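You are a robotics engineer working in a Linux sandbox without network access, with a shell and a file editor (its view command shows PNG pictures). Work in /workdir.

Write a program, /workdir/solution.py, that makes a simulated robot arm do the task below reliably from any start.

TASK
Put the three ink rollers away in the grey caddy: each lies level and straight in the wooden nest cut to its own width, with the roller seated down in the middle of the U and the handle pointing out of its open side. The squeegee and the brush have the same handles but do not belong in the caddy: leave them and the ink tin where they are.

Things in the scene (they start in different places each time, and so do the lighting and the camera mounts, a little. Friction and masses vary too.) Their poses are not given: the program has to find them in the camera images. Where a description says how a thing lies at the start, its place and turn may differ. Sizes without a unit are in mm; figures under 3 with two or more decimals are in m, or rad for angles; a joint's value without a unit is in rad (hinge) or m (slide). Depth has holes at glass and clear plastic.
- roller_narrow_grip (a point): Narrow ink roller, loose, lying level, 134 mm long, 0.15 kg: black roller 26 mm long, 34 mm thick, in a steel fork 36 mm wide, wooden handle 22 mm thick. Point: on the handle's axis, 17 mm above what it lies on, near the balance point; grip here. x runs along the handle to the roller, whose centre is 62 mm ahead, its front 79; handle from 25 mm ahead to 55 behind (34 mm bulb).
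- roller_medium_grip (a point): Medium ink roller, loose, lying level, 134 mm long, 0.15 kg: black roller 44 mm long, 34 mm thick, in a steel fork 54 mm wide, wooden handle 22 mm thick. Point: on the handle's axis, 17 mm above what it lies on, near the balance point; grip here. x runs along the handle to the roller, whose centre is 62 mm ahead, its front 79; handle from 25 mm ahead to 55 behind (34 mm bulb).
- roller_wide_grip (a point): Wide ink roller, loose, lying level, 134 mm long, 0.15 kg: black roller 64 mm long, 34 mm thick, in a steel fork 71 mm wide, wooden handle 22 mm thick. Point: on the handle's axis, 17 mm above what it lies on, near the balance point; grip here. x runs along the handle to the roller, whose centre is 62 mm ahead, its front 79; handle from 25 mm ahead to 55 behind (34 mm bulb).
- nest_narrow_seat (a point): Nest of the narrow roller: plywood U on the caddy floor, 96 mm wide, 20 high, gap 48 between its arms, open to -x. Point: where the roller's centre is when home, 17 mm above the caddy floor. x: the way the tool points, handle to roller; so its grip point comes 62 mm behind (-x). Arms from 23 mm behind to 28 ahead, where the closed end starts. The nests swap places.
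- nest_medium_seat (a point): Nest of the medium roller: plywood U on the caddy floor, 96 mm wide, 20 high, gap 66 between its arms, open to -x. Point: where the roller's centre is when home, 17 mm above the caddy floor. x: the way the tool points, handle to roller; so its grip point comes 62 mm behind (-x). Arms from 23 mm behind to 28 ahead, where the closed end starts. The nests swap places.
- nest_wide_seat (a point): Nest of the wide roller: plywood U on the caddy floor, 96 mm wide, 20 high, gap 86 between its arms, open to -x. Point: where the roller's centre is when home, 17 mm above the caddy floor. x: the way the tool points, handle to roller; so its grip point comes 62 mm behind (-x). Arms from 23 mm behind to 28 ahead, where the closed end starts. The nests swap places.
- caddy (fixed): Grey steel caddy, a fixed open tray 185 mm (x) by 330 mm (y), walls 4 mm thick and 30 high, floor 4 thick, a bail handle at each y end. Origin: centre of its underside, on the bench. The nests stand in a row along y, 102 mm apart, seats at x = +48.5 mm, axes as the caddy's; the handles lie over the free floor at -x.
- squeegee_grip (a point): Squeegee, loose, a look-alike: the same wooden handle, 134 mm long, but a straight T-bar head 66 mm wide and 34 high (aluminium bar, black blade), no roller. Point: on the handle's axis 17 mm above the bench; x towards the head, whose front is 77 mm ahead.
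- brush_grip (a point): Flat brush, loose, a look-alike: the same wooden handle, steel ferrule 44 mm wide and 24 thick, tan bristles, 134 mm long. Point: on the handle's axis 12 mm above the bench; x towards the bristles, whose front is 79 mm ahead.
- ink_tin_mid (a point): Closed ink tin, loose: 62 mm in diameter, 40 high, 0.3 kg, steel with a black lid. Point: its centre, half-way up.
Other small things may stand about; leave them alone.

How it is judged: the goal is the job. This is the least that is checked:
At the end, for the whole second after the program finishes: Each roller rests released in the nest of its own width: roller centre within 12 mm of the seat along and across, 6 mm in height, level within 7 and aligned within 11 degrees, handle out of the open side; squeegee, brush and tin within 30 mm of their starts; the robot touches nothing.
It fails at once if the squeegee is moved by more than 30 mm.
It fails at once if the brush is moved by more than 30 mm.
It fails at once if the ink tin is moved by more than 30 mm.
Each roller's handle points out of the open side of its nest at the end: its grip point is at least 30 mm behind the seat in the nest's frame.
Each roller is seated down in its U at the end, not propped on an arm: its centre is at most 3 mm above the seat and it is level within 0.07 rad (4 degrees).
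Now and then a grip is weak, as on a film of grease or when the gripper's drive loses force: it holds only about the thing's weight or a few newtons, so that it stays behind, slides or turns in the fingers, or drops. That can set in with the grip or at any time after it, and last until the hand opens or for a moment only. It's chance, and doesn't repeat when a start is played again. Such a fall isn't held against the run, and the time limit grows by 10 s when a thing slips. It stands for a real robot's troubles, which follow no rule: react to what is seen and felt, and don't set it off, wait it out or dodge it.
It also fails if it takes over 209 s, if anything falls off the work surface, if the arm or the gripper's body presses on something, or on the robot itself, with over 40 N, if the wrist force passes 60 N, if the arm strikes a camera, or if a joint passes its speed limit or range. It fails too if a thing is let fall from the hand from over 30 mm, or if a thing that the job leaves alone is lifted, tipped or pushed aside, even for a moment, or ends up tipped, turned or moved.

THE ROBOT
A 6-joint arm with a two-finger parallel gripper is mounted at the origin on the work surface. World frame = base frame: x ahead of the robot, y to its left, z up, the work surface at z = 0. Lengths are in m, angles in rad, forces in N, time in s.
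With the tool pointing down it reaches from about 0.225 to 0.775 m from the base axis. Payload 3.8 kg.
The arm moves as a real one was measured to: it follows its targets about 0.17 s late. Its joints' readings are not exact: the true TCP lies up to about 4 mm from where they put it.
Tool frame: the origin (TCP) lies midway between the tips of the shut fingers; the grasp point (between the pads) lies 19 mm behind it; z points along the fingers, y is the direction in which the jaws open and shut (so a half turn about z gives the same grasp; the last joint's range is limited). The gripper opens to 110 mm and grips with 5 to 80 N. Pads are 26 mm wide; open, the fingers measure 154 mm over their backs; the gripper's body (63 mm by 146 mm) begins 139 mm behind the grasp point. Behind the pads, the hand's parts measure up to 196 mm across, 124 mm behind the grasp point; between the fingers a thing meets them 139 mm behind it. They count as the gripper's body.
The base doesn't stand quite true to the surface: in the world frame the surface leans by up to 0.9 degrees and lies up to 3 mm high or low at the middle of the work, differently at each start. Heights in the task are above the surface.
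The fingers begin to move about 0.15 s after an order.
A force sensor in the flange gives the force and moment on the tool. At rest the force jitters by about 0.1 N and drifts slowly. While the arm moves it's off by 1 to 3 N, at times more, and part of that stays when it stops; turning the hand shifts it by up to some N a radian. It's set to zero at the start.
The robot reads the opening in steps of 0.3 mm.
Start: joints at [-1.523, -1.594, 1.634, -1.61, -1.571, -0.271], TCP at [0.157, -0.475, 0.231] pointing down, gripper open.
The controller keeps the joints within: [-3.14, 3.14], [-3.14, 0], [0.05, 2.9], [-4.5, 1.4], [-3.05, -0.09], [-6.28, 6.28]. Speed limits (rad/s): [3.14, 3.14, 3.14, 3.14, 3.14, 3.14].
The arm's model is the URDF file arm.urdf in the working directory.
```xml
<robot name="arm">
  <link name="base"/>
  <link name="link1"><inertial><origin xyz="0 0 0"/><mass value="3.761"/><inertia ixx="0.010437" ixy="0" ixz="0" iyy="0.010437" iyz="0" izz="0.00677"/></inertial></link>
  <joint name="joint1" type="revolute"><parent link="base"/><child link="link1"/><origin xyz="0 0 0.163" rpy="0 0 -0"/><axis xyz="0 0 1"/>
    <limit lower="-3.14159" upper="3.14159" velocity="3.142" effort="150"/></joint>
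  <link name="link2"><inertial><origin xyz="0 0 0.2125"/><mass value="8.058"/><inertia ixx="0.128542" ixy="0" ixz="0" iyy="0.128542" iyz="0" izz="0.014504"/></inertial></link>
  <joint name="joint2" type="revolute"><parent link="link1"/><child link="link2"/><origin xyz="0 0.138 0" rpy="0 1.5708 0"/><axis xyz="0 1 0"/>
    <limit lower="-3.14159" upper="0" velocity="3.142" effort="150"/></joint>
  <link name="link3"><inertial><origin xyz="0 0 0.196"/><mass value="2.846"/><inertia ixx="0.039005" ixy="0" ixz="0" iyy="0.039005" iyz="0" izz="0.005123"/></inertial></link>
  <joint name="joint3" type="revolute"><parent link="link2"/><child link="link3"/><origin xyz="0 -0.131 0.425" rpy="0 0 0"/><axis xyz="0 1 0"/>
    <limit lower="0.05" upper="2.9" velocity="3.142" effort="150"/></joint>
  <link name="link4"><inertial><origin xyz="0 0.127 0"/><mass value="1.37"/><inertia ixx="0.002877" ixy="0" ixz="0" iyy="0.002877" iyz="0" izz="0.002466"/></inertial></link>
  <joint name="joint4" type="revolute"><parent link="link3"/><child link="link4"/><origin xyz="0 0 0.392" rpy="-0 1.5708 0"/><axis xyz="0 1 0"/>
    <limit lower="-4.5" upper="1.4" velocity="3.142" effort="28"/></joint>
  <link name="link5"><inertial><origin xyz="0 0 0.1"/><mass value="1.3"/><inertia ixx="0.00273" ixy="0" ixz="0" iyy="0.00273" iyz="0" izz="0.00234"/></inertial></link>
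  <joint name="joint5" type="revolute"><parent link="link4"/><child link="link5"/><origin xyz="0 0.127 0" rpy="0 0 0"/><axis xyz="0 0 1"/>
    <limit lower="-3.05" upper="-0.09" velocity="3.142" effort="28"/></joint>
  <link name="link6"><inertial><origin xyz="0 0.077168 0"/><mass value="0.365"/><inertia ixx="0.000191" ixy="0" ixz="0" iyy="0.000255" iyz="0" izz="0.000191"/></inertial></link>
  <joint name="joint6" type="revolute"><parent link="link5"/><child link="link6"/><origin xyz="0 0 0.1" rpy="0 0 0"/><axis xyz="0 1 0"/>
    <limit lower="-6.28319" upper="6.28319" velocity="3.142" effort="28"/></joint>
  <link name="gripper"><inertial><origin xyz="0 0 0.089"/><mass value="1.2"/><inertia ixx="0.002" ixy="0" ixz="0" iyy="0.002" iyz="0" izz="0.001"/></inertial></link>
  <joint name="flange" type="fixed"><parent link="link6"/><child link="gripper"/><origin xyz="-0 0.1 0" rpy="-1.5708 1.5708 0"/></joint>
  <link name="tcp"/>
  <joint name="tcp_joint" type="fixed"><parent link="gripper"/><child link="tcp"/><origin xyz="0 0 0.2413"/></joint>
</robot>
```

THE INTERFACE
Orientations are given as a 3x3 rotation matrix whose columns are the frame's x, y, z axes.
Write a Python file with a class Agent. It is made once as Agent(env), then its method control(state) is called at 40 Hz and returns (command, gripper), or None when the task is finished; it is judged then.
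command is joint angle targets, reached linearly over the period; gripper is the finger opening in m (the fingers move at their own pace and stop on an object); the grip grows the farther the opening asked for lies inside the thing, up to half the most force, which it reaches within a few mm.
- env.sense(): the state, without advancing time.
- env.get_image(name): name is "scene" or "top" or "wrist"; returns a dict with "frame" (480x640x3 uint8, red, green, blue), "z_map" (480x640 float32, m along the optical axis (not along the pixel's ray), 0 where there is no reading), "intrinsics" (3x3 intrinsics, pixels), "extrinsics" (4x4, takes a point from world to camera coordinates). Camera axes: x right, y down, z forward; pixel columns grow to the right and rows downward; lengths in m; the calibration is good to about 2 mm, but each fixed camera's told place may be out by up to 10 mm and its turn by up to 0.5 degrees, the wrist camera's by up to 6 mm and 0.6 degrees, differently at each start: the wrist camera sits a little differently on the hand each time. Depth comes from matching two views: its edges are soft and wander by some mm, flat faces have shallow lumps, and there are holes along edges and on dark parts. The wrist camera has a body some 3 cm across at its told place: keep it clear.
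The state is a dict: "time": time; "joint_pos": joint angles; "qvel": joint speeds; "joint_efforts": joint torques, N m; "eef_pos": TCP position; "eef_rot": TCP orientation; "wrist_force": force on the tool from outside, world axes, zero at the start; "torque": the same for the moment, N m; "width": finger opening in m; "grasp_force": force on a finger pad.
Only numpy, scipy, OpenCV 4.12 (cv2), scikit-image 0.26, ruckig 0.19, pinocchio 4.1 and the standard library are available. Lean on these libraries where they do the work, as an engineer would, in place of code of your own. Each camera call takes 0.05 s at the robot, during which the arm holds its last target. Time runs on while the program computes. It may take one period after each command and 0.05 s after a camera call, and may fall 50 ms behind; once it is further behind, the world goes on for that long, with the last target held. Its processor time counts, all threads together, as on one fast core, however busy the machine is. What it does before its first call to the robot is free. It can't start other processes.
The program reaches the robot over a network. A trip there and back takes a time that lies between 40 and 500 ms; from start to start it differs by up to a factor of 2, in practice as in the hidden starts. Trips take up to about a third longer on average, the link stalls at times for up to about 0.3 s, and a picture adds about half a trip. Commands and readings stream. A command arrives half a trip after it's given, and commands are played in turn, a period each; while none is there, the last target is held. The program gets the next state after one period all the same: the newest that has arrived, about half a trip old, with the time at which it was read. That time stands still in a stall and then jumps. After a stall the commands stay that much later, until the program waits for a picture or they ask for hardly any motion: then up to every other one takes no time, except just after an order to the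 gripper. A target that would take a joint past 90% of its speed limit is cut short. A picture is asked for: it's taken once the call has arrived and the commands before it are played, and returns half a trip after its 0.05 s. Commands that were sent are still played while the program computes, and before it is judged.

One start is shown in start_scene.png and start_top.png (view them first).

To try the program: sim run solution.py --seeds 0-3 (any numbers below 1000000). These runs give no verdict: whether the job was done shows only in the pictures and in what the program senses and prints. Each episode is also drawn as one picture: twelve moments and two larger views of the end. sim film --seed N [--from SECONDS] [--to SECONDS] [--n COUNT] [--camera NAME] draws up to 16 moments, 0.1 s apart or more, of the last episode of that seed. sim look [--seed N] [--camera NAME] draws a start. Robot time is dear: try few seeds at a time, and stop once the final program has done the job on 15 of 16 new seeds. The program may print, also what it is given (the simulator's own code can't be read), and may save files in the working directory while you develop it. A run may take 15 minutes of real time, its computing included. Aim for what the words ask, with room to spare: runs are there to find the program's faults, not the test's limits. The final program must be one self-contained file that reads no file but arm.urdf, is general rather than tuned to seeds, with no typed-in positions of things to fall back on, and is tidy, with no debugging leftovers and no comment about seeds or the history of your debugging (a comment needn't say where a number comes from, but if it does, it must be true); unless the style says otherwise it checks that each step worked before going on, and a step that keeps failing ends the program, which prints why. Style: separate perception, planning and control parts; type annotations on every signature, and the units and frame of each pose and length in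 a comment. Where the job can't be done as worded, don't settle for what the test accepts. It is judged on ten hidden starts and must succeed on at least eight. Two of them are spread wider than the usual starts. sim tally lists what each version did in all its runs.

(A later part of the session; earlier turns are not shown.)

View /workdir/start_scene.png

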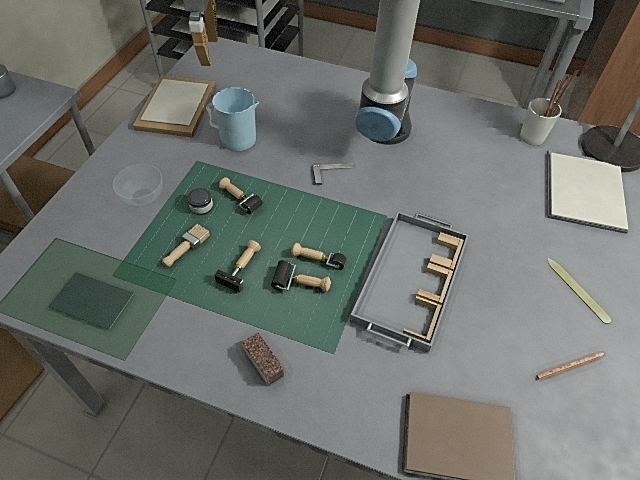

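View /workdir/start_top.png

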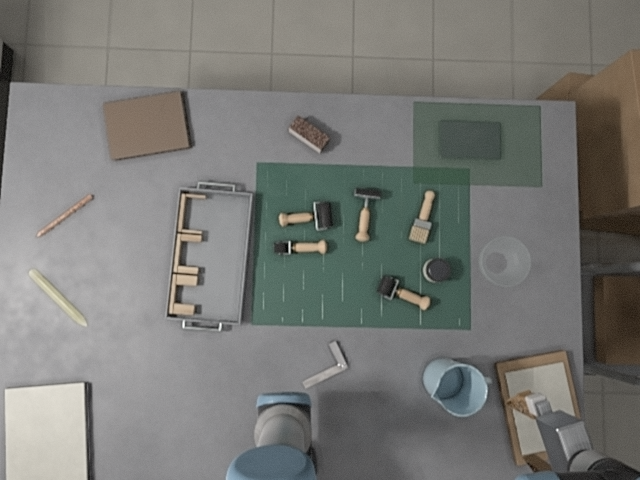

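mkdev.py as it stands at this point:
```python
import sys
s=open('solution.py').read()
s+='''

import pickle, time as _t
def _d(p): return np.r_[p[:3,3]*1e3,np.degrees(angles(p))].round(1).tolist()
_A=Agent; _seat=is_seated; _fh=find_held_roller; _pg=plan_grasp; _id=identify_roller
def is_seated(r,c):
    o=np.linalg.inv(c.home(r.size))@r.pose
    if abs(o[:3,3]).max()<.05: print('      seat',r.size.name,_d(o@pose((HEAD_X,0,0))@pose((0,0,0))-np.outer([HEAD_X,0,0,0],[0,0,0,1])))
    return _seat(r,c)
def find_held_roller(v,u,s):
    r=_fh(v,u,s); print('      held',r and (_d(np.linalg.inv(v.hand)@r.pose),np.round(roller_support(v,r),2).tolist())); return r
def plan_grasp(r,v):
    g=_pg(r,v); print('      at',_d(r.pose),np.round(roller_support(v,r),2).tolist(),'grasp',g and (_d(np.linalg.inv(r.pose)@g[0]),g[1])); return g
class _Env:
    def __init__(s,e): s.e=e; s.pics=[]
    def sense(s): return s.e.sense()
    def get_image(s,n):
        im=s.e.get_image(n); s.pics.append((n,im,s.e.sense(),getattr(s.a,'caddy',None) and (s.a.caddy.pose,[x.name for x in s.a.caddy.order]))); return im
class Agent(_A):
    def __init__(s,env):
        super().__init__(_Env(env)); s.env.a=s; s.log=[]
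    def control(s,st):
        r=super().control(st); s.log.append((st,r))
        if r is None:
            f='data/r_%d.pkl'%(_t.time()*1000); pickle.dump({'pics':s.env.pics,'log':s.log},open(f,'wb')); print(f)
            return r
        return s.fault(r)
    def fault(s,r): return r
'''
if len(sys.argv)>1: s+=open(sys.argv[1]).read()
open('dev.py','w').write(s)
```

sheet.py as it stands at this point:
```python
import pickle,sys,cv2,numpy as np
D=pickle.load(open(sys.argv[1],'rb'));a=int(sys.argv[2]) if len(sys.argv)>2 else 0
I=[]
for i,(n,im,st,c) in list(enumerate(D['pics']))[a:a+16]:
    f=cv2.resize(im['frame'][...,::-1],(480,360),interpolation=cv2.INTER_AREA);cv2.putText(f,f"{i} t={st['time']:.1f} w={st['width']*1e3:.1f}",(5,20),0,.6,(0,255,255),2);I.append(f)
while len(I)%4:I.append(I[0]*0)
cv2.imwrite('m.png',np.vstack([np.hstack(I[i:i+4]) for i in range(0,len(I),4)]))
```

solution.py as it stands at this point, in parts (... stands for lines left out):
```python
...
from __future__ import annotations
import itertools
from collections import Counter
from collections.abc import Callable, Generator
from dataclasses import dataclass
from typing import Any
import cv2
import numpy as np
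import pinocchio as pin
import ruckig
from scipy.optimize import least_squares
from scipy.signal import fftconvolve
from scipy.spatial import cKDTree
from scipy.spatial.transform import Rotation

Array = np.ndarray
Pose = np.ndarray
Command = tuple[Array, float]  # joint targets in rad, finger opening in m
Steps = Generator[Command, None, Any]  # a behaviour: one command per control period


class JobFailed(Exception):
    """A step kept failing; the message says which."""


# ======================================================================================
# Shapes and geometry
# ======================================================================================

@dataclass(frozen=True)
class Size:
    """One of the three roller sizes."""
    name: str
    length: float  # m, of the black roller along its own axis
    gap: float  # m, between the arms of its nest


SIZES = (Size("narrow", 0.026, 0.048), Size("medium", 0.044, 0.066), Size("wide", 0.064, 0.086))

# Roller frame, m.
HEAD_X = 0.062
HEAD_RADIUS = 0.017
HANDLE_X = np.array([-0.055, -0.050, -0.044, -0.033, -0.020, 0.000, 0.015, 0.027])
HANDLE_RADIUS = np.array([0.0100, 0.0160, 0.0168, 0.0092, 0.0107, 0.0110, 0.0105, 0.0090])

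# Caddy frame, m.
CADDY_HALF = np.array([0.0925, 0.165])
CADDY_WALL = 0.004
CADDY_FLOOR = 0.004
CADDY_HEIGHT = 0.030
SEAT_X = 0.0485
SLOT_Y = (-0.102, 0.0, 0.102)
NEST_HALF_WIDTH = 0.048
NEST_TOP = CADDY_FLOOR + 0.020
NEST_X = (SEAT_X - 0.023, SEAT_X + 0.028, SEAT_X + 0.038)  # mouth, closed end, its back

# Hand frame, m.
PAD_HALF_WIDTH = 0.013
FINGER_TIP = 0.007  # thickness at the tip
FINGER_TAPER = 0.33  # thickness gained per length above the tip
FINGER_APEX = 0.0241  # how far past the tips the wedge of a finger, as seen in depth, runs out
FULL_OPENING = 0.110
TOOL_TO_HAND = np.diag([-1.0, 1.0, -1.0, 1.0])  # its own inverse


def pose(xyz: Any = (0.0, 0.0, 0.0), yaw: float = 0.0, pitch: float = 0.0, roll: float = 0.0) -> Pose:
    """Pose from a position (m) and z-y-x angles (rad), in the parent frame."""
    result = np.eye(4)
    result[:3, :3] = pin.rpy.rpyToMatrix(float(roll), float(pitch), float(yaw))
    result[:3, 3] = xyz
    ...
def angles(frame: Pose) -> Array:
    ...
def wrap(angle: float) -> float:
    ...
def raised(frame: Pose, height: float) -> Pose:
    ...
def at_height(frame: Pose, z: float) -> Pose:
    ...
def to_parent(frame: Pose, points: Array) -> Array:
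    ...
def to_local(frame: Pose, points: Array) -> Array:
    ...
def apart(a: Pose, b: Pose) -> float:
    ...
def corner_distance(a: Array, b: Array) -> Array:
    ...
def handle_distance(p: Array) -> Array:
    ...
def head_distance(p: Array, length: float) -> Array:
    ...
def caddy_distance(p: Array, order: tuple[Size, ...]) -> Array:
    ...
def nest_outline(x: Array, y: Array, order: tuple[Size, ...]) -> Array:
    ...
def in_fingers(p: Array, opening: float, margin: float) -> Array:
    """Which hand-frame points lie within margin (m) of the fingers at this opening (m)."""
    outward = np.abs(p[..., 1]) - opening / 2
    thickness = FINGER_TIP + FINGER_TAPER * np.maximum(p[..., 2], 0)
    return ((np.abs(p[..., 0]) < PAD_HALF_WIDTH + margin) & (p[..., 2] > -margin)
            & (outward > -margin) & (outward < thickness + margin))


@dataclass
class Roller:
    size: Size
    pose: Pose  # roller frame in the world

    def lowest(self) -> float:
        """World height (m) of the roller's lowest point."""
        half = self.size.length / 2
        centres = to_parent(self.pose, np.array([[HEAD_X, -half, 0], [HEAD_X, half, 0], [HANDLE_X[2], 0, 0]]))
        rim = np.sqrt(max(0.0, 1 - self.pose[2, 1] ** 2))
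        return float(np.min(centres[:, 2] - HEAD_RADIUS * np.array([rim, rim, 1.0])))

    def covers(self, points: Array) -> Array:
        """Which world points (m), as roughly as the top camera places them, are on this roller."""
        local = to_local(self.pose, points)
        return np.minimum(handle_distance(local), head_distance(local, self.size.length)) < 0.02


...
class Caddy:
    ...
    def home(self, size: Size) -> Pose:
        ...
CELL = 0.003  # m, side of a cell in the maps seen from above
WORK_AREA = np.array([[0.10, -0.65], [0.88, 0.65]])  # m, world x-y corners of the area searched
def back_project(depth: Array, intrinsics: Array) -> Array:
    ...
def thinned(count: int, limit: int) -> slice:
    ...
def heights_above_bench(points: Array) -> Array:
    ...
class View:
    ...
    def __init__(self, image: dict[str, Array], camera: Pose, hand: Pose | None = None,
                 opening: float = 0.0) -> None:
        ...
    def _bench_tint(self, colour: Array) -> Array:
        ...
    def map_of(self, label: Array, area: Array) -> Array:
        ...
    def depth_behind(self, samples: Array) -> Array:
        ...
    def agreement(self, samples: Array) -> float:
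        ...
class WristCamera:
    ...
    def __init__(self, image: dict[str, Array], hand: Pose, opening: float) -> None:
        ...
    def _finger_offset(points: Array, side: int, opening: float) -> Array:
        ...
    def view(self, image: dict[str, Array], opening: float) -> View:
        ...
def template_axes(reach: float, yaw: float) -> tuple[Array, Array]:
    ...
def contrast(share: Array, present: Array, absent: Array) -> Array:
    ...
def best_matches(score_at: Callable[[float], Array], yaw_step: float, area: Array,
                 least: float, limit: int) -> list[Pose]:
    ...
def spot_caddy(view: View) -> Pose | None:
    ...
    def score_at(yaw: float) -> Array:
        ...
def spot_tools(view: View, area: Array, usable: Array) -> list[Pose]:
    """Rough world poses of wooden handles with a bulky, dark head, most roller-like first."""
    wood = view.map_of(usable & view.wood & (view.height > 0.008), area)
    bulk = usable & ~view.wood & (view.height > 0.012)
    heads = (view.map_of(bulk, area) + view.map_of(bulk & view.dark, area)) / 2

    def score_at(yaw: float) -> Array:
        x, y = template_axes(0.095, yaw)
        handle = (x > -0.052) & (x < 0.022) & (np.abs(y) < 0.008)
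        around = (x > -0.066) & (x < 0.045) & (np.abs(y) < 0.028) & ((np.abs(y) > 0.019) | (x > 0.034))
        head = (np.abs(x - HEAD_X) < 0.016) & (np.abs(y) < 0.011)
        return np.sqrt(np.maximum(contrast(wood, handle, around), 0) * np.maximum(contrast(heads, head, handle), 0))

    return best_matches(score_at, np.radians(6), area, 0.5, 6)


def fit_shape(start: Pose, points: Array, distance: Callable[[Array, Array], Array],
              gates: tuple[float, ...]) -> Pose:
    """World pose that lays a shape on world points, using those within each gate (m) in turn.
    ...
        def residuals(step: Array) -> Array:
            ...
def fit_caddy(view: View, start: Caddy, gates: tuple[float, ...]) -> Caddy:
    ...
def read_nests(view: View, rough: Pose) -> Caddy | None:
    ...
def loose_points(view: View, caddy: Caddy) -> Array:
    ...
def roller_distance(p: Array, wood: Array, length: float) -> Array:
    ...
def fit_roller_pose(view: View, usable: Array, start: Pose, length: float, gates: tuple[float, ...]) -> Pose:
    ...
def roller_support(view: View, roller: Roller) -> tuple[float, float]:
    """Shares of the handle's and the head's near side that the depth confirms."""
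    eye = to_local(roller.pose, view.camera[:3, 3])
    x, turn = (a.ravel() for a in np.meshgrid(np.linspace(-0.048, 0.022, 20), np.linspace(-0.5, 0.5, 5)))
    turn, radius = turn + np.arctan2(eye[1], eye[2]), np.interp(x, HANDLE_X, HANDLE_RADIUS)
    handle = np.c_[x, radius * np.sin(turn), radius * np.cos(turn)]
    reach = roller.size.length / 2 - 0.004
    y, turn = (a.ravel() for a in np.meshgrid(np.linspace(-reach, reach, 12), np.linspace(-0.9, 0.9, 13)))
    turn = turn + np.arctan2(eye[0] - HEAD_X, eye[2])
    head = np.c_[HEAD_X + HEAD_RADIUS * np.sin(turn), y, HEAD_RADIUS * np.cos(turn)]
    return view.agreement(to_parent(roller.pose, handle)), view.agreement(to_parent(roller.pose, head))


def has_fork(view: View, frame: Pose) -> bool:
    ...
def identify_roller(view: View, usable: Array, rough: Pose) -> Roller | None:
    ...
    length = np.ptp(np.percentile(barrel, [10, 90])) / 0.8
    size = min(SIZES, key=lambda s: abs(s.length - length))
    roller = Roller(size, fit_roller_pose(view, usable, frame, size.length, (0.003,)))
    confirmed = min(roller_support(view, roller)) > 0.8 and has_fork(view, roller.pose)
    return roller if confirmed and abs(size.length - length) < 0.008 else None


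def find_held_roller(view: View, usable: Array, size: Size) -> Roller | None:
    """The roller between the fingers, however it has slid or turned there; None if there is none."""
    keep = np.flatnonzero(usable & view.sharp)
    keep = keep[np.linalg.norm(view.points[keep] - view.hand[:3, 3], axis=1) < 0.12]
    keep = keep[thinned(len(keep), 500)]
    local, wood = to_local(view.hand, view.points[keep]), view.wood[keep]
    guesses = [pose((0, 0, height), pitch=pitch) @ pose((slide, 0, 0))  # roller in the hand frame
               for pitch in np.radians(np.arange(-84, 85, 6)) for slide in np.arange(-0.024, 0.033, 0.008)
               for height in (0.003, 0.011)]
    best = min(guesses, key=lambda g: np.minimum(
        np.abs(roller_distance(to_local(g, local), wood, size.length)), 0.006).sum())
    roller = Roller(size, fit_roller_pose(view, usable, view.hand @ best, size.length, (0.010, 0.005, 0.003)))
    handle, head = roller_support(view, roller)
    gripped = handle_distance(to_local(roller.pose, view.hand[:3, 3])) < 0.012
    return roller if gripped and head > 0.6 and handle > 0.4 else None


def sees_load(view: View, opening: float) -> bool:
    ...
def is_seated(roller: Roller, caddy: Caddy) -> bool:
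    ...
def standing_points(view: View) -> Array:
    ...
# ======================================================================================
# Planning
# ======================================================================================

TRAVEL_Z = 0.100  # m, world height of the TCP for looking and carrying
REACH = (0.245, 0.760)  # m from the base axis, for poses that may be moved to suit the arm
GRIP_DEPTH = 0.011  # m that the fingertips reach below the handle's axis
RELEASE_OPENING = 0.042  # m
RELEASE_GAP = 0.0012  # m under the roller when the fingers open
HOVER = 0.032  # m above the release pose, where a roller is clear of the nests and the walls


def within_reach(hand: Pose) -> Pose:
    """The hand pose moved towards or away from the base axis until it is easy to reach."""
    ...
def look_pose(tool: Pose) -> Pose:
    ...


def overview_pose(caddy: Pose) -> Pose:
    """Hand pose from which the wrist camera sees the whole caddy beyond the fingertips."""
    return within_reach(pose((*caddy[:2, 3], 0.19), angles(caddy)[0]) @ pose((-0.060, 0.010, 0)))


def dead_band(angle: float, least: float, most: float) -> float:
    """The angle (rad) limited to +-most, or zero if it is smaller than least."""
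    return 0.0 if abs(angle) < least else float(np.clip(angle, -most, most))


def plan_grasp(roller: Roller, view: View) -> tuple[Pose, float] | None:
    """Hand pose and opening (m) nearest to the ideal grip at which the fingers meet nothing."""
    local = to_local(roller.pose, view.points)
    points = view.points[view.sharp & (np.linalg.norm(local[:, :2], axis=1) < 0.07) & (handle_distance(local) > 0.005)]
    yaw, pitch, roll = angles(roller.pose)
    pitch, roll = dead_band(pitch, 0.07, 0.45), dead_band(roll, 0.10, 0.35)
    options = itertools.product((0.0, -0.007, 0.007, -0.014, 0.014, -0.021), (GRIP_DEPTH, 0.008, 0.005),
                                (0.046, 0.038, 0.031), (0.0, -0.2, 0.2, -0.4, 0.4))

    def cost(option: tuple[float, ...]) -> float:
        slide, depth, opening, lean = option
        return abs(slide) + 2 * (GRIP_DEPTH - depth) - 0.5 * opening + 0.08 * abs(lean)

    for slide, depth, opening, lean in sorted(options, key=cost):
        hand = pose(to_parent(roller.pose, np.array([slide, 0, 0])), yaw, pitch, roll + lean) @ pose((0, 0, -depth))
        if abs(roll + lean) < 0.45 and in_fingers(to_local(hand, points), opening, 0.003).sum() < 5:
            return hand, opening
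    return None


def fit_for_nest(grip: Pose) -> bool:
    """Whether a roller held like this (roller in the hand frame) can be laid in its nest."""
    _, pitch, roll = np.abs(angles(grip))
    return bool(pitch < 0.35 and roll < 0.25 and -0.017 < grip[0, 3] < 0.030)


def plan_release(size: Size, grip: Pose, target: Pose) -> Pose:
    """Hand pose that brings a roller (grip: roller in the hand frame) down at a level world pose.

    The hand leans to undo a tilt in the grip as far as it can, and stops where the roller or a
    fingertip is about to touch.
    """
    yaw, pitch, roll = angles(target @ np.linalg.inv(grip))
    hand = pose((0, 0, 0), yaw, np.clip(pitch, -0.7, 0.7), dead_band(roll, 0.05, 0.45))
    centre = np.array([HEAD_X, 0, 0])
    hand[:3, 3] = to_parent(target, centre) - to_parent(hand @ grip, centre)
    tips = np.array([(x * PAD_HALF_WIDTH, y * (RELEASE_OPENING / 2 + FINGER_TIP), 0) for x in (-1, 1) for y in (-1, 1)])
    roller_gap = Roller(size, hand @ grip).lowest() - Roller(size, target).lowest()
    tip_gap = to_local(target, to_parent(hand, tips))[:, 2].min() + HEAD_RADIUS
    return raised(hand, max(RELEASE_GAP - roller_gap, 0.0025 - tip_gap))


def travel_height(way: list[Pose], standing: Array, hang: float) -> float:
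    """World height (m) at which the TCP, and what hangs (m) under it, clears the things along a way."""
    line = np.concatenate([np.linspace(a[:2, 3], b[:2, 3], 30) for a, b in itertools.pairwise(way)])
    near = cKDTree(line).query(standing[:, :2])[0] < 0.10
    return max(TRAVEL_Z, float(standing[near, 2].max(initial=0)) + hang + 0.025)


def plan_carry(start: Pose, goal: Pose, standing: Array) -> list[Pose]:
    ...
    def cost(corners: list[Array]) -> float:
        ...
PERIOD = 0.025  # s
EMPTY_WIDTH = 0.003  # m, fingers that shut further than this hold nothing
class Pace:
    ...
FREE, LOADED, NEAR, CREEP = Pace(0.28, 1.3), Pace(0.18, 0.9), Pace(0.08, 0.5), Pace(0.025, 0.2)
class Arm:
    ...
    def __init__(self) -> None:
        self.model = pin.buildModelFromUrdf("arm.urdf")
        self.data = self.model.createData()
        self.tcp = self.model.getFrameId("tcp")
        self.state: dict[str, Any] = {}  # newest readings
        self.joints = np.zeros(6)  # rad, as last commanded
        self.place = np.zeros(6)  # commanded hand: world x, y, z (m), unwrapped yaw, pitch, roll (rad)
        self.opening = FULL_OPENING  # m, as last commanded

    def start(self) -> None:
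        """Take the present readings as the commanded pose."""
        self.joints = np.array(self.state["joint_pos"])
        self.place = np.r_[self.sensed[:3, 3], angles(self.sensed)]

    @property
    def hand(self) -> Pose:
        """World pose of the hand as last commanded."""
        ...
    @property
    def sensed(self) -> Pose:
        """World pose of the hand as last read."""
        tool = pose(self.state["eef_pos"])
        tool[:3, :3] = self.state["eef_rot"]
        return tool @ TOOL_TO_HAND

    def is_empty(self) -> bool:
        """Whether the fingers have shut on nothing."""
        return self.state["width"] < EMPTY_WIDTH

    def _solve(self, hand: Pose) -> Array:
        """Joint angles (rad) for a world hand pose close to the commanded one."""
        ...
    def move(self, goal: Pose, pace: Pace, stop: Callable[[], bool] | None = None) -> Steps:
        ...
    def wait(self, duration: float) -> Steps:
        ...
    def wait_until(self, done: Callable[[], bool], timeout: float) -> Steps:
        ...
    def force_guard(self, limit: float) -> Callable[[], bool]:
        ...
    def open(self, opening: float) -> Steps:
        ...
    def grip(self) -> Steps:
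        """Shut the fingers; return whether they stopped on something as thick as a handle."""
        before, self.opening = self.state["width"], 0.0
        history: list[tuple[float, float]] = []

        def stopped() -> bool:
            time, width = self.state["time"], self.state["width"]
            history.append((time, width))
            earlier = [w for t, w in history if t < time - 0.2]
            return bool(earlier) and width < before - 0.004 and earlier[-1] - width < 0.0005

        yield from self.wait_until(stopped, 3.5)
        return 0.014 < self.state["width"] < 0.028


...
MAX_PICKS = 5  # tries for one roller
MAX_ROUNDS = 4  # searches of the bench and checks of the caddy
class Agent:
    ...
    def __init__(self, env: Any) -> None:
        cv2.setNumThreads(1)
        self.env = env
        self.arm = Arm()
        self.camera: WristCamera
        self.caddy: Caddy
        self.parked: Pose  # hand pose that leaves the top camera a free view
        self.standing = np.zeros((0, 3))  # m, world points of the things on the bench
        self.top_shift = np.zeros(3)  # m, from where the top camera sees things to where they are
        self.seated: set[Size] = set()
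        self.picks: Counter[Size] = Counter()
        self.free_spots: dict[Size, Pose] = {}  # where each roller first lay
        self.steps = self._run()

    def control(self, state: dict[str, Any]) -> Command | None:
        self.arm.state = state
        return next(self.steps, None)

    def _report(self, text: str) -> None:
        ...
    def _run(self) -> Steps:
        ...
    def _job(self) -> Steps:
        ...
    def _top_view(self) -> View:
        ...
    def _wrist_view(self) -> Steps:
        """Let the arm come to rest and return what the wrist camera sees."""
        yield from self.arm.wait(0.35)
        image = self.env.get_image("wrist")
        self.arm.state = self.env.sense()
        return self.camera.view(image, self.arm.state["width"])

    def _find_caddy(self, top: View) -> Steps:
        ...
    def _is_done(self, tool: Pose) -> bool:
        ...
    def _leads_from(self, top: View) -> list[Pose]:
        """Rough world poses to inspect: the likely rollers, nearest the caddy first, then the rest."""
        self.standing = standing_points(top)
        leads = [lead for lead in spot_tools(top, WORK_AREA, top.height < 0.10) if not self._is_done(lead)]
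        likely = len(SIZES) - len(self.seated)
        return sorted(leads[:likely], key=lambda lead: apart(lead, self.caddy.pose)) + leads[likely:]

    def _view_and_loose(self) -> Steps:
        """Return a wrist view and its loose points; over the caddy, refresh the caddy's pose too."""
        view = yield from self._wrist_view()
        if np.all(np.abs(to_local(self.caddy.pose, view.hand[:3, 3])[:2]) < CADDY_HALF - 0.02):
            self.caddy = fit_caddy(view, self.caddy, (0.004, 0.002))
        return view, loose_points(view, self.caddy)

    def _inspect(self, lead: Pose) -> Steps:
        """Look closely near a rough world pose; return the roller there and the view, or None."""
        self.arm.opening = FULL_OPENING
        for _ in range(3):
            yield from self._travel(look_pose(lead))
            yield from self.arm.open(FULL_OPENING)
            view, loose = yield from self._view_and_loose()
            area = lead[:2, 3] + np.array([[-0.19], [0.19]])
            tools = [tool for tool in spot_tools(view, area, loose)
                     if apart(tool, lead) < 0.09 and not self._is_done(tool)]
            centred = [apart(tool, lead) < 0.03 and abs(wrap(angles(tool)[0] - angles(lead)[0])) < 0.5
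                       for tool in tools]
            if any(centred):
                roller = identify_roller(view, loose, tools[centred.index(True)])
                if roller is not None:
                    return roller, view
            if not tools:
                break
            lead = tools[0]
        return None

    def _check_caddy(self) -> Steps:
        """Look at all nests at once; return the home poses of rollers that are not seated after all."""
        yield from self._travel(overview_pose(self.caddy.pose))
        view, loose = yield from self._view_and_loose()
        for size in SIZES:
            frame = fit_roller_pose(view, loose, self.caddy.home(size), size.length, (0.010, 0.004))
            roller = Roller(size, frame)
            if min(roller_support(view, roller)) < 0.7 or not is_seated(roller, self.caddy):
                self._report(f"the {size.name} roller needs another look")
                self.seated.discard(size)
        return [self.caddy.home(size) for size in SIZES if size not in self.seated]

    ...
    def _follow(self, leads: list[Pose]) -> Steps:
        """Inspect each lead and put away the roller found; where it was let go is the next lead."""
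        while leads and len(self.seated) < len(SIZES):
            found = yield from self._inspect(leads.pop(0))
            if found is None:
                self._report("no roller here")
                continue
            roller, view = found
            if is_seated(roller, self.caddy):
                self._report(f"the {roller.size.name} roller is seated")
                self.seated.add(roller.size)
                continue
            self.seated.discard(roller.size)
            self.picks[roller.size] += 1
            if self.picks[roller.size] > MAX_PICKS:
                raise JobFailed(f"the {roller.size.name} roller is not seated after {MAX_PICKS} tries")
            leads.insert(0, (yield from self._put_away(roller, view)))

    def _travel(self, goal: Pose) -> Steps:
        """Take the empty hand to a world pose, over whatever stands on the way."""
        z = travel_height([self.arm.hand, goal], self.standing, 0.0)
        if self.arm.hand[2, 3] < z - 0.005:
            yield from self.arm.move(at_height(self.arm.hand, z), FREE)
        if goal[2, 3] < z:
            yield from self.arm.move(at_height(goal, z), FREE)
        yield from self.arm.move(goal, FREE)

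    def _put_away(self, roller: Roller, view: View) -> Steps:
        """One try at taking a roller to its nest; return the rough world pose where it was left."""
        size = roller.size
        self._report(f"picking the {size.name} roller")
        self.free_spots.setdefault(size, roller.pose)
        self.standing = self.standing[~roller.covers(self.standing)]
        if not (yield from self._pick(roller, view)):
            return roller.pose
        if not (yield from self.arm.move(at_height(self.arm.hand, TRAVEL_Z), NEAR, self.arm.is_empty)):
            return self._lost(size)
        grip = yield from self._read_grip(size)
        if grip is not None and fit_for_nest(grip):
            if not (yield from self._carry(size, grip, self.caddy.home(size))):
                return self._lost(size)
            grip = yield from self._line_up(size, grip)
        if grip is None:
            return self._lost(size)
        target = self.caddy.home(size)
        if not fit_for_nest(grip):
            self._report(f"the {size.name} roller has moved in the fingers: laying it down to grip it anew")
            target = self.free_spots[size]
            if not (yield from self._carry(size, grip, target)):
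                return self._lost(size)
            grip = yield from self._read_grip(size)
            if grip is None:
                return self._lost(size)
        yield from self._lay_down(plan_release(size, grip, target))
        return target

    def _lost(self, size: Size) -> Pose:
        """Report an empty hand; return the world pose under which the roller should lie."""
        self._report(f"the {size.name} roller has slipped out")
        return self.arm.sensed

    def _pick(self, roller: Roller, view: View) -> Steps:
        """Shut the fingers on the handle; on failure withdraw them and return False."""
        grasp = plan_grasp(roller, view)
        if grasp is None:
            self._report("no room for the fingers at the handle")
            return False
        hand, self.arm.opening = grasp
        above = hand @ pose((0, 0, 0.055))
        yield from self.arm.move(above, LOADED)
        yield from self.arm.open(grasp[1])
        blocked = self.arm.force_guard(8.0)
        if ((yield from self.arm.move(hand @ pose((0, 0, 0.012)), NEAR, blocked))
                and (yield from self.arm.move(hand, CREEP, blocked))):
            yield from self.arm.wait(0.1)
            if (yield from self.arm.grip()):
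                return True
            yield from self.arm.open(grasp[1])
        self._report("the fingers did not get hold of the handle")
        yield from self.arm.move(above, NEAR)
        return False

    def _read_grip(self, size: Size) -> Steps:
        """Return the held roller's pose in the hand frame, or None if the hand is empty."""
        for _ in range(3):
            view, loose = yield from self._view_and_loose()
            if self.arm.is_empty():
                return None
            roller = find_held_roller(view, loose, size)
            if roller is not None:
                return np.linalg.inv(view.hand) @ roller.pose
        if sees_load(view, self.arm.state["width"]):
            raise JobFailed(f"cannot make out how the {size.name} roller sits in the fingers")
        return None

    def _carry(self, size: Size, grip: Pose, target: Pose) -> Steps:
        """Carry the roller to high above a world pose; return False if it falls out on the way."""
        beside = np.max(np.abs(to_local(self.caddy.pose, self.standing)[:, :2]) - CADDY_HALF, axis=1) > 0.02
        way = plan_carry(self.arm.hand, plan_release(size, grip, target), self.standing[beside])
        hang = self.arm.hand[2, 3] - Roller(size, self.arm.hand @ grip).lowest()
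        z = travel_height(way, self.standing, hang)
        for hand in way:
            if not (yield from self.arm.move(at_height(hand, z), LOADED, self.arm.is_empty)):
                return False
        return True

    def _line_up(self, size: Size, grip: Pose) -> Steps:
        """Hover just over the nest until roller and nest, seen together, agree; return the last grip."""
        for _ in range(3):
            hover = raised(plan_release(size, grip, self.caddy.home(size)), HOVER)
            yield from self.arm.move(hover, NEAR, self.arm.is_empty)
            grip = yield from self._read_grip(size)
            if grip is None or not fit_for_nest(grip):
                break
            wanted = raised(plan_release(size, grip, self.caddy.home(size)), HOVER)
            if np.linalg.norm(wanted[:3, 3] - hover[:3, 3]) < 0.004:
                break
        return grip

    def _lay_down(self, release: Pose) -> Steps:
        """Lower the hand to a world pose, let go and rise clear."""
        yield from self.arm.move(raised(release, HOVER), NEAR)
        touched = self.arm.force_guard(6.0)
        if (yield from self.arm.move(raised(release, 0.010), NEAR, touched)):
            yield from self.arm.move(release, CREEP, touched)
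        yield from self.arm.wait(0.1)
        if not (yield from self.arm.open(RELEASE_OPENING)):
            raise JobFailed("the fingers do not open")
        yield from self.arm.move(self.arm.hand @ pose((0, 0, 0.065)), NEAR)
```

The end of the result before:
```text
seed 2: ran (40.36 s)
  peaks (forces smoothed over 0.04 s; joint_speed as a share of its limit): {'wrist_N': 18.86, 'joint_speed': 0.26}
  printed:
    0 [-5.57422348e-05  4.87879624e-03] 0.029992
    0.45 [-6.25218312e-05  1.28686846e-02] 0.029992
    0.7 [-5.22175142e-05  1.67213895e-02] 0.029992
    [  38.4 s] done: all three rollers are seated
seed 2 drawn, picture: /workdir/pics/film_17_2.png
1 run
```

```bash
cd /workdir; python3 - <<'E'
s=open('/workdir/solution.py').read()
def rep(a,b):
    global s
    assert s.count(a)==1,(s.count(a),a)
    s=s.replace(a,b)
def between(a,b,new):
    global s
    i=s.index(a);j=s.index(b,i);s=s[:i]+new+s[j:]
rep("FINGER_TIP = 0.007 ","FINGER_TIP = 0.004 ")
rep("FULL_OPENING = 0.110\n","FULL_OPENING = 0.110\nWRIST_Z = 0.341  # where the last two joint axes cross\n")
rep('''@dataclass
class Roller:''','''def in_hand_body(p: Array) -> Array:
    """Which hand-frame points (m) lie in or close to the gripper's body, camera or wrist."""
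    return (p[..., 2] > 0.125) & (np.abs(p[..., 1]) < 0.110) & (p[..., 0] > -0.06) & (p[..., 0] < 0.10)


@dataclass
class Roller:''')

between("    reach = roller.size.length / 2 - 0.004","def find_held_roller",'''    half = roller.size.length / 2
    y, turn = (a.ravel() for a in np.meshgrid(np.linspace(0.004 - half, half - 0.004, 12), np.arange(0, 6.28, 0.15)))
    ring = np.c_[np.sin(turn), 0 * turn, np.cos(turn)]
    barrel = HEAD_RADIUS * ring + np.c_[0 * y + HEAD_X, y, 0 * y]
    sight = (eye - [HEAD_X, 0, 0]) / np.linalg.norm(eye - [HEAD_X, 0, 0])
    head = barrel[ring @ sight > 0.62]
    if abs(sight[1]) > 0.62:  # an end faces the camera; the fork covers its middle and rear
        end = 0.012 * ring[ring[:, 0] > -0.6] + [HEAD_X, np.sign(sight[1]) * half, 0]
        head = np.r_[head, end[::3]]
    return view.agreement(to_parent(roller.pose, handle)), view.agreement(to_parent(roller.pose, head))


def is_roller(view: View, roller: Roller) -> bool:
    """Whether handle, head and the fork's crossbar (where a squeegee has nothing) all show in place."""
    x, y, z = np.abs(to_local(roller.pose, view.points[~view.wood]) - [FORK_X, 0, 0]).T
    crossbar = (x < 0.005) & (y > 0.008) & (y < roller.size.length / 2 + 0.006) & (z < 0.007)
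    return crossbar.sum() > 20 and min(roller_support(view, roller)) > 0.8


def resting_pose(view: View, usable: Array, rough: Pose) -> Pose | None:
    """A tool's rough world pose (x, y, yaw) completed by the height and pitch at which it lies."""
    keep = usable & view.sharp
    x, y, z = to_local(rough, view.points[keep]).T
    on_handle = view.wood[keep] & (np.abs(x + 0.005) < 0.020) & (np.abs(y) < 0.012)
    on_head = ~view.wood[keep] & (np.abs(x - HEAD_X) < 0.012) & (np.abs(y) < 0.010)
    if min(on_handle.sum(), on_head.sum()) < 30:
        return None
    grip_z = np.percentile(z[on_handle], 70) - HANDLE_RADIUS[5]
    head_z = np.percentile(z[on_head], 70) - HEAD_RADIUS
    return rough @ pose((0, 0, grip_z), pitch=np.arctan2(grip_z - head_z, HEAD_X))


def identify_level_roller(view: View, usable: Array, start: Pose) -> Roller | None:
    """The roller lying on its barrel near a world pose, sized by the barrel's length; else None."""
    frame = fit_roller_pose(view, usable, start, SIZES[-1].length, (0.012, 0.006, 0.003))
    local = to_local(frame, view.points[usable & view.sharp & ~view.wood])
    barrel = local[(np.abs(head_distance(local, 0.076)) < 0.002) & (local[:, 2] > 0.008), 1]
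    span = np.linspace([HEAD_X, -0.036, HEAD_RADIUS], [HEAD_X, 0.036, HEAD_RADIUS], 40)
    if len(barrel) < 100 or len(view.depth_behind(to_parent(frame, span))) < 0.85 * len(span):
        return None  # a head that is partly out of sight would seem too short
    length = np.ptp(np.percentile(barrel, [10, 90])) / 0.8
    size = min(SIZES, key=lambda s: abs(s.length - length))
    roller = Roller(size, fit_roller_pose(view, usable, frame, size.length, (0.003,)))
    return roller if abs(size.length - length) < 0.008 and is_roller(view, roller) else None


def identify_tumbled_roller(view: View, usable: Array, start: Pose, sizes: list[Size]) -> Roller | None:
    """A roller of one of these sizes near a world pose, turned any way about its handle; else None."""
    near = usable & (np.linalg.norm(view.points - start[:3, 3], axis=1) < 0.12)
    dark = view.points[near & view.sharp & view.dark]
    dark = dark[np.linalg.norm(to_local(start, dark) - [HEAD_X, 0, 0], axis=1) < 0.036]
    if len(dark) < 100:
        return None

    def explained(roller: Roller) -> float:
        return float(np.mean(np.abs(head_distance(to_local(roller.pose, dark), roller.size.length)) < 0.002))

    fits = [Roller(size, fit_roller_pose(view, near, start @ pose(roll=roll), size.length, (0.012, 0.006, 0.003)))
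            for size in sizes for roll in np.radians([-60, -30, 0, 30, 60, 90])]
    fits = [roller for roller in fits if explained(roller) > 0.7 and is_roller(view, roller)]
    return max(fits, key=explained, default=None)


def identify_roller(view: View, usable: Array, rough: Pose, handled: list[Size]) -> Roller | None:
    """The roller at a rough world pose, or None; only those already handled can have tumbled."""
    start = resting_pose(view, usable, rough)
    if start is None:
        return None
    return identify_level_roller(view, usable, start) or identify_tumbled_roller(view, usable, start, handled)


''')
rep("HEAD_RADIUS = 0.017\n","HEAD_RADIUS = 0.017\nFORK_X = 0.038  # the fork's crossbar\n")
between("    best = min(guesses","    roller = Roller(size, fit_roller_pose(view, usable, view.hand",'''
    def misfit(guess: Pose) -> float:
        return np.minimum(np.abs(roller_distance(to_local(guess, local), wood, size.length)), 0.006).sum()

    best = min(guesses, key=misfit)
    best = min((best @ pose(roll=roll) for roll in np.radians(np.arange(-90, 90, 15))), key=misfit)
''')

rep("RELEASE_OPENING = 0.042","RELEASE_OPENING = 0.034")
between("def plan_grasp","def fit_for_nest",'''def is_workable(hand: Pose, standing: Array) -> bool:
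    """Whether a leaning hand pose is in the arm's reach and its body clear of these world points (m)."""
    wrist = to_parent(hand, np.array([0, 0, WRIST_Z]))
    return 0.23 < np.linalg.norm(wrist[:2]) < 0.80 and not in_hand_body(to_local(hand, standing)).any()


def plan_grasp(roller: Roller, view: View, standing: Array) -> tuple[Pose, float] | None:
    """Hand pose and opening (m) nearest to the ideal grip at which the hand meets nothing.

    Ideally the hand is square to the roller, at its grip point, deep and well open.
    """
    local = to_local(roller.pose, view.points)
    points = view.points[view.sharp & (np.linalg.norm(local, axis=1) < 0.07) & (handle_distance(local) > 0.005)]
    yaw, pitch, roll = angles(roller.pose)
    pitches = {dead_band(pitch, 0.07, 0.45), dead_band(pitch / 2, 0.07, 0.25), 0.0}
    rolls = {dead_band(roll, 0.10, 0.45), -0.45, -0.3, -0.15, 0.0, 0.15, 0.3, 0.45}
    options = itertools.product((0.0, -0.007, 0.007, -0.014, 0.014, -0.021), (GRIP_DEPTH, 0.008, 0.006),
                                (0.046, 0.038, 0.030), pitches, rolls)

    def cost(option: tuple[float, ...]) -> float:
        slide, depth, opening, hand_pitch, hand_roll = option
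        skew = abs(pitch - hand_pitch) + abs(wrap(2 * (roll - hand_roll))) / 2
        return abs(slide) - 2 * depth - 0.5 * opening + 0.12 * skew

    for slide, depth, opening, *lean in sorted(options, key=cost):
        hand = pose(to_parent(roller.pose, np.array([slide, 0, 0])), yaw, *lean) @ pose((0, 0, -depth))
        free = in_fingers(to_local(hand, points), opening, 0.002).sum() < 5
        if free and (not any(lean) or is_workable(hand, standing)):
            return hand, opening
    return None


''')
rep("np.clip(pitch, -0.7, 0.7), dead_band(roll, 0.05, 0.45))","np.clip(pitch, -0.7, 0.7), dead_band(roll, 0.05, 0.75))")
rep("def travel_height(",'''def plan_set_down(size: Size, grip: Pose, spots: list[Pose], standing: Array) -> Pose | None:
    """The first of these free world poses, or one end for end, where the roller can be laid down."""
    middle = (HANDLE_X[0] + HEAD_X + HEAD_RADIUS) / 2
    targets = spots + [spot @ pose((2 * middle, 0, 0), np.pi) for spot in spots]
    return next((target for target in targets if np.all(Roller(size, target).clearance(standing) > 0.008)
                 and is_workable(plan_release(size, grip, target), standing)), None)


def travel_height(''')
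between("    def covers(","@dataclass\nclass Caddy",'''    def clearance(self, points: Array) -> Array:
        """Distance (m) from the roller to each world point (m)."""
        local = to_local(self.pose, points)
        return np.minimum(handle_distance(local), head_distance(local, self.size.length))


''')
rep("def dead_band(",'''def search_pose(hand: Pose) -> Pose:
    """Upright hand pose for a wide view of the bench under a world hand pose."""
    return within_reach(pose((*hand[:2, 3], 0.19), angles(hand)[0]) @ pose((-0.050, 0, 0)))


def dead_band(''')

# control
rep('''        self.opening = FULL_OPENING  # m, as last commanded

''','''        self.opening = FULL_OPENING  # m, as last commanded
        self.last_held = np.eye(4)  # world pose of the hand when it last had a handle in its grip

    def update(self, state: dict[str, Any]) -> None:
        """Take in new readings."""
        self.state = state
        if self.opening == 0 and self.has_handle():
            self.last_held = self.sensed

''')
rep('''    def is_empty(''','''    def has_handle(self) -> bool:
        """Whether the fingers stand as far apart as a handle is thick."""
        return 0.015 < self.state["width"] < 0.025

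    def is_empty(''')
rep('''return 0.014 < self.state["width"] < 0.028''',"return self.has_handle()")
rep("self.arm.state = state","self.arm.update(state)")
rep("self.arm.state = self.env.sense()","self.arm.update(self.env.sense())")
rep('''        self.free_spots: dict[Size, Pose] = {}  # where each roller first lay
''','''        self.free_spots: dict[Size, Pose] = {}  # world pose at which each roller first lay
''')
rep("""leads[:likely], key=lambda lead: apart(lead, self.caddy.pose)) + leads[likely:]""","""leads[:likely], key=lambda lead: apart(lead, self.caddy.pose)) + leads[likely:likely + 2]""")
rep("""        leads = [lead for lead in spot_tools(top, WORK_AREA, top.height < 0.10) if not self._is_done(lead)]
""","""        leads = [lead for lead in spot_tools(top, WORK_AREA, top.height < 0.10)
                 if np.linalg.norm(lead[:2, 3]) < 0.82 and not self._is_done(lead)]
""")
rep("area, 0.5, 6)","area, 0.5, 8)")
between("    def _inspect(","    def _check_caddy",'''    def _tools_near(self, view: View, loose: Array, place: Pose, radius: float) -> list[Pose]:
        """Rough world poses of the tools within a radius (m) of a place, seated rollers left out."""
        area = place[:2, 3] + np.array([[-1], [1]]) * (radius + 0.10)
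        return [tool for tool in spot_tools(view, area, loose)
                if apart(tool, place) < radius and not self._is_done(tool)]

    def _inspect(self, lead: Pose) -> Steps:
        """Look closely near a rough world pose; return the roller there and the view, or None."""
        self.arm.opening = FULL_OPENING
        handled = [size for size in self.picks if size not in self.seated]
        for _ in range(2):
            yield from self._travel(look_pose(lead))
            yield from self.arm.open(FULL_OPENING)
            view, loose = yield from self._view_and_loose()
            tools = self._tools_near(view, loose, lead, 0.07)
            if not tools:
                break
            tool = next((t for t in tools if apart(t, lead) < 0.03), tools[0])
            if apart(tool, lead) < 0.03 and abs(wrap(angles(tool)[0] - angles(lead)[0])) < 0.5:
                roller = identify_roller(view, loose, tool, handled)
                if roller is not None:
                    return roller, view
            lead = tool
        return None

    def _look_for_dropped(self) -> Steps:
        """Return rough world poses of the tools lying nearest to where the hand lost its hold."""
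        place, self.arm.opening = self.arm.last_held, FULL_OPENING
        yield from self._travel(search_pose(place))
        view, loose = yield from self._view_and_loose()
        return sorted(self._tools_near(view, loose, place, 0.15)[:3], key=lambda tool: apart(tool, place))

''')
between("            leads.insert(0, (yield from self._put_away","    def _travel",'''            try:
                leads.insert(0, (yield from self._put_away(roller, view)))
            except Dropped:
                self._report(f"the {roller.size.name} roller has slipped out")
                nearby = yield from self._look_for_dropped()
                if not nearby:
                    return
                leads[:0] = nearby

''')
rep('''class JobFailed(Exception):
    """A step kept failing; the message says which."""
''','''class JobFailed(Exception):
    """A step kept failing; the message says which."""


class Dropped(Exception):
    """The roller is no longer in the hand."""
''')
between("    def _put_away(","    def _pick(",'''    def _put_away(self, roller: Roller, view: View) -> Steps:
        """One try at taking a roller to its nest; return the rough world pose where it was left."""
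        size, target = roller.size, self.caddy.home(roller.size)
        self._report(f"picking the {size.name} roller")
        self.free_spots.setdefault(size, roller.pose)
        self.standing = self.standing[roller.clearance(self.standing) > 0.02]
        if not (yield from self._pick(roller, view)):
            return roller.pose
        yield from self._move_loaded(at_height(self.arm.hand, TRAVEL_Z), NEAR)
        grip = yield from self._read_grip(size)
        if fit_for_nest(grip):
            grip = yield from self._carry(size, grip, target)
        if fit_for_nest(grip):
            grip = yield from self._line_up(size, grip)
        if not fit_for_nest(grip):
            self._report(f"the {size.name} roller sits askew in the fingers: laying it down to grip it anew")
            spots = sorted(self.free_spots.values(), key=lambda spot: apart(spot, self.arm.hand))
            target = plan_set_down(size, grip, spots, self.standing)
            if target is None:
                raise JobFailed(f"no free place to lay the {size.name} roller down")
            grip = yield from self._carry(size, grip, target)
        yield from self._lay_down(plan_release(size, grip, target))
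        return target

    def _move_loaded(self, goal: Pose, pace: Pace) -> Steps:
        """Move to a world pose with a roller in the hand."""
        if not (yield from self.arm.move(goal, pace, self.arm.is_empty)):
            raise Dropped

''')
rep("plan_grasp(roller, view)\n","plan_grasp(roller, view, self.standing)\n")
between("    def _read_grip(","    def _lay_down(",'''    def _read_grip(self, size: Size) -> Steps:
        """Return the held roller's pose in the hand frame."""
        for _ in range(3):
            view, loose = yield from self._view_and_loose()
            if self.arm.is_empty():
                raise Dropped
            roller = find_held_roller(view, loose, size)
            if roller is not None:
                return np.linalg.inv(view.hand) @ roller.pose
        if sees_load(view, self.arm.state["width"]):
            raise JobFailed(f"cannot make out how the {size.name} roller sits in the fingers")
        raise Dropped

    def _carry(self, size: Size, grip: Pose, target: Pose) -> Steps:
        """Carry the roller to high above a world pose; return how it sits in the hand on arrival."""
        beside = np.max(np.abs(to_local(self.caddy.pose, self.standing)[:, :2]) - CADDY_HALF, axis=1) > 0.02
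        way = plan_carry(self.arm.hand, plan_release(size, grip, target), self.standing[beside])
        hang = self.arm.hand[2, 3] - Roller(size, self.arm.hand @ grip).lowest()
        z = travel_height(way, self.standing, hang)
        for hand in way:
            yield from self._move_loaded(at_height(hand, z), LOADED)
        return (yield from self._read_grip(size))

    def _line_up(self, size: Size, grip: Pose) -> Steps:
        """Hover just over the nest until roller and nest, seen together, agree; return the last grip."""
        for _ in range(3):
            hover = raised(plan_release(size, grip, self.caddy.home(size)), HOVER)
            yield from self._move_loaded(hover, NEAR)
            grip = yield from self._read_grip(size)
            wanted = raised(plan_release(size, grip, self.caddy.home(size)), HOVER)
            if not fit_for_nest(grip) or np.linalg.norm(wanted[:3, 3] - hover[:3, 3]) < 0.004:
                break
        return grip

''')
rep("        yield from self.arm.move(raised(release, HOVER), NEAR)\n","        yield from self._move_loaded(raised(release, HOVER), NEAR)\n")
open('/workdir/solution.py','w').write(s)

s=open('/workdir/mkdev.py').read()
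rep("def plan_grasp(r,v):\n    g=_pg(r,v);","def plan_grasp(r,v,st):\n    g=_pg(r,v,st);")
rep("def __init__(s,e): s.e=e; s.pics=[]","def __init__(s,e): s.e=e; s.n=0; s.id='%d'%(_t.time()*1000%1e8); print('id',s.id)")
between("s.pics.append((n,im","class Agent(_A)","pickle.dump((n,im,s.e.sense(),getattr(s.a,'caddy',None) and (s.a.caddy.pose,[x.name for x in s.a.caddy.order])),open('data/i_%s_%02d.pkl'%(s.id,s.n),'wb')); s.n+=1; return im\n")
rep("f='data/r_%d.pkl'%(_t.time()*1000); pickle.dump({'pics':s.env.pics,'log':s.log},open(f,'wb')); print(f)","pickle.dump(s.log,open('data/l_%s.pkl'%s.env.id,'wb'))")
open('/workdir/mkdev.py','w').write(s)
s=open('/workdir/sheet.py').read()
rep("D=pickle.load(open(sys.argv[1],'rb'))","import glob;D={'pics':[pickle.load(open(f,'rb')) for f in sorted(glob.glob('data/i_%s_*'%sys.argv[1]))]}")
open('/workdir/sheet.py','w').write(s)
E
cat > faultB.py <<'E'
    # first handling of narrow / medium: lay it on its side instead of putting it away
    def _put_away(s,roller,view):
        if s.picks[roller.size]>1 or roller.size.name=='wide': return (yield from super()._put_away(roller,view))
        a=s.arm; s.free_spots.setdefault(roller.size,roller.pose); s.standing=s.standing[roller.clearance(s.standing)>.02]
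        print('      INJECT tip over')
        sg=1 if roller.size.name=='narrow' else -1
        h=roller.pose@pose(roll=-.45*sg)@pose((0,0,-.006)); a.opening=.03
        yield from a.move(h@pose((0,0,.055)),LOADED); yield from a.move(h,NEAR); yield from a.wait(.3); yield from a.grip()
        yield from a.move(raised(a.hand,.04),NEAR)
        h=raised(roller.pose@pose(roll=.85*sg)@pose((0,0,-.006)),.006 if sg>0 else .016)
        yield from a.move(raised(h,.03),LOADED); yield from a.move(h,NEAR); yield from a.wait(.3); yield from a.open(.034); yield from a.move(h@pose((0,0,.06)),NEAR)
        return roller.pose
E
python3 mkdev.py faultB.py; sim run dev.py --seeds 7-8 | cut -c1-150
```

```text
seed 7: ran (23.42 s, 2.26 s of it while the program computed)
  peaks (forces smoothed over 0.04 s; joint_speed as a share of its limit): {'wrist_N': 25.4, 'joint_speed': 0.45}
  printed:
    id 16467650
    [   6.5 s] nests: medium, wide, narrow
          INJECT tip over
    [  21.7 s] giving up: the hand cannot reach [ 0.606 -0.091  0.069]
seed 8: stopped at 21.54 s: the arm or the gripper's body pressed on something with over 40 N (21.54 s, 2.63 s of it while the program computed)
  peaks (forces smoothed over 0.04 s; joint_speed as a share of its limit): {'wrist_N': 8.91, 'joint_speed': 0.36}
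  printed:
    id 16467636
    [   7.5 s] nests: narrow, wide, medium
          INJECT tip over
seed 7 drawn, picture: /workdir/pics/film_19_7.png
seed 8 drawn, picture: /workdir/pics/film_19_8.png
2 run
```

```bash
cd /workdir; sim film --seed 8 --from 20 --to 21.6 --n 4 --camera scene
```

View /workdir/pics/film_19_8.png

```text
picture: /workdir/pics/part_3_8.png
```

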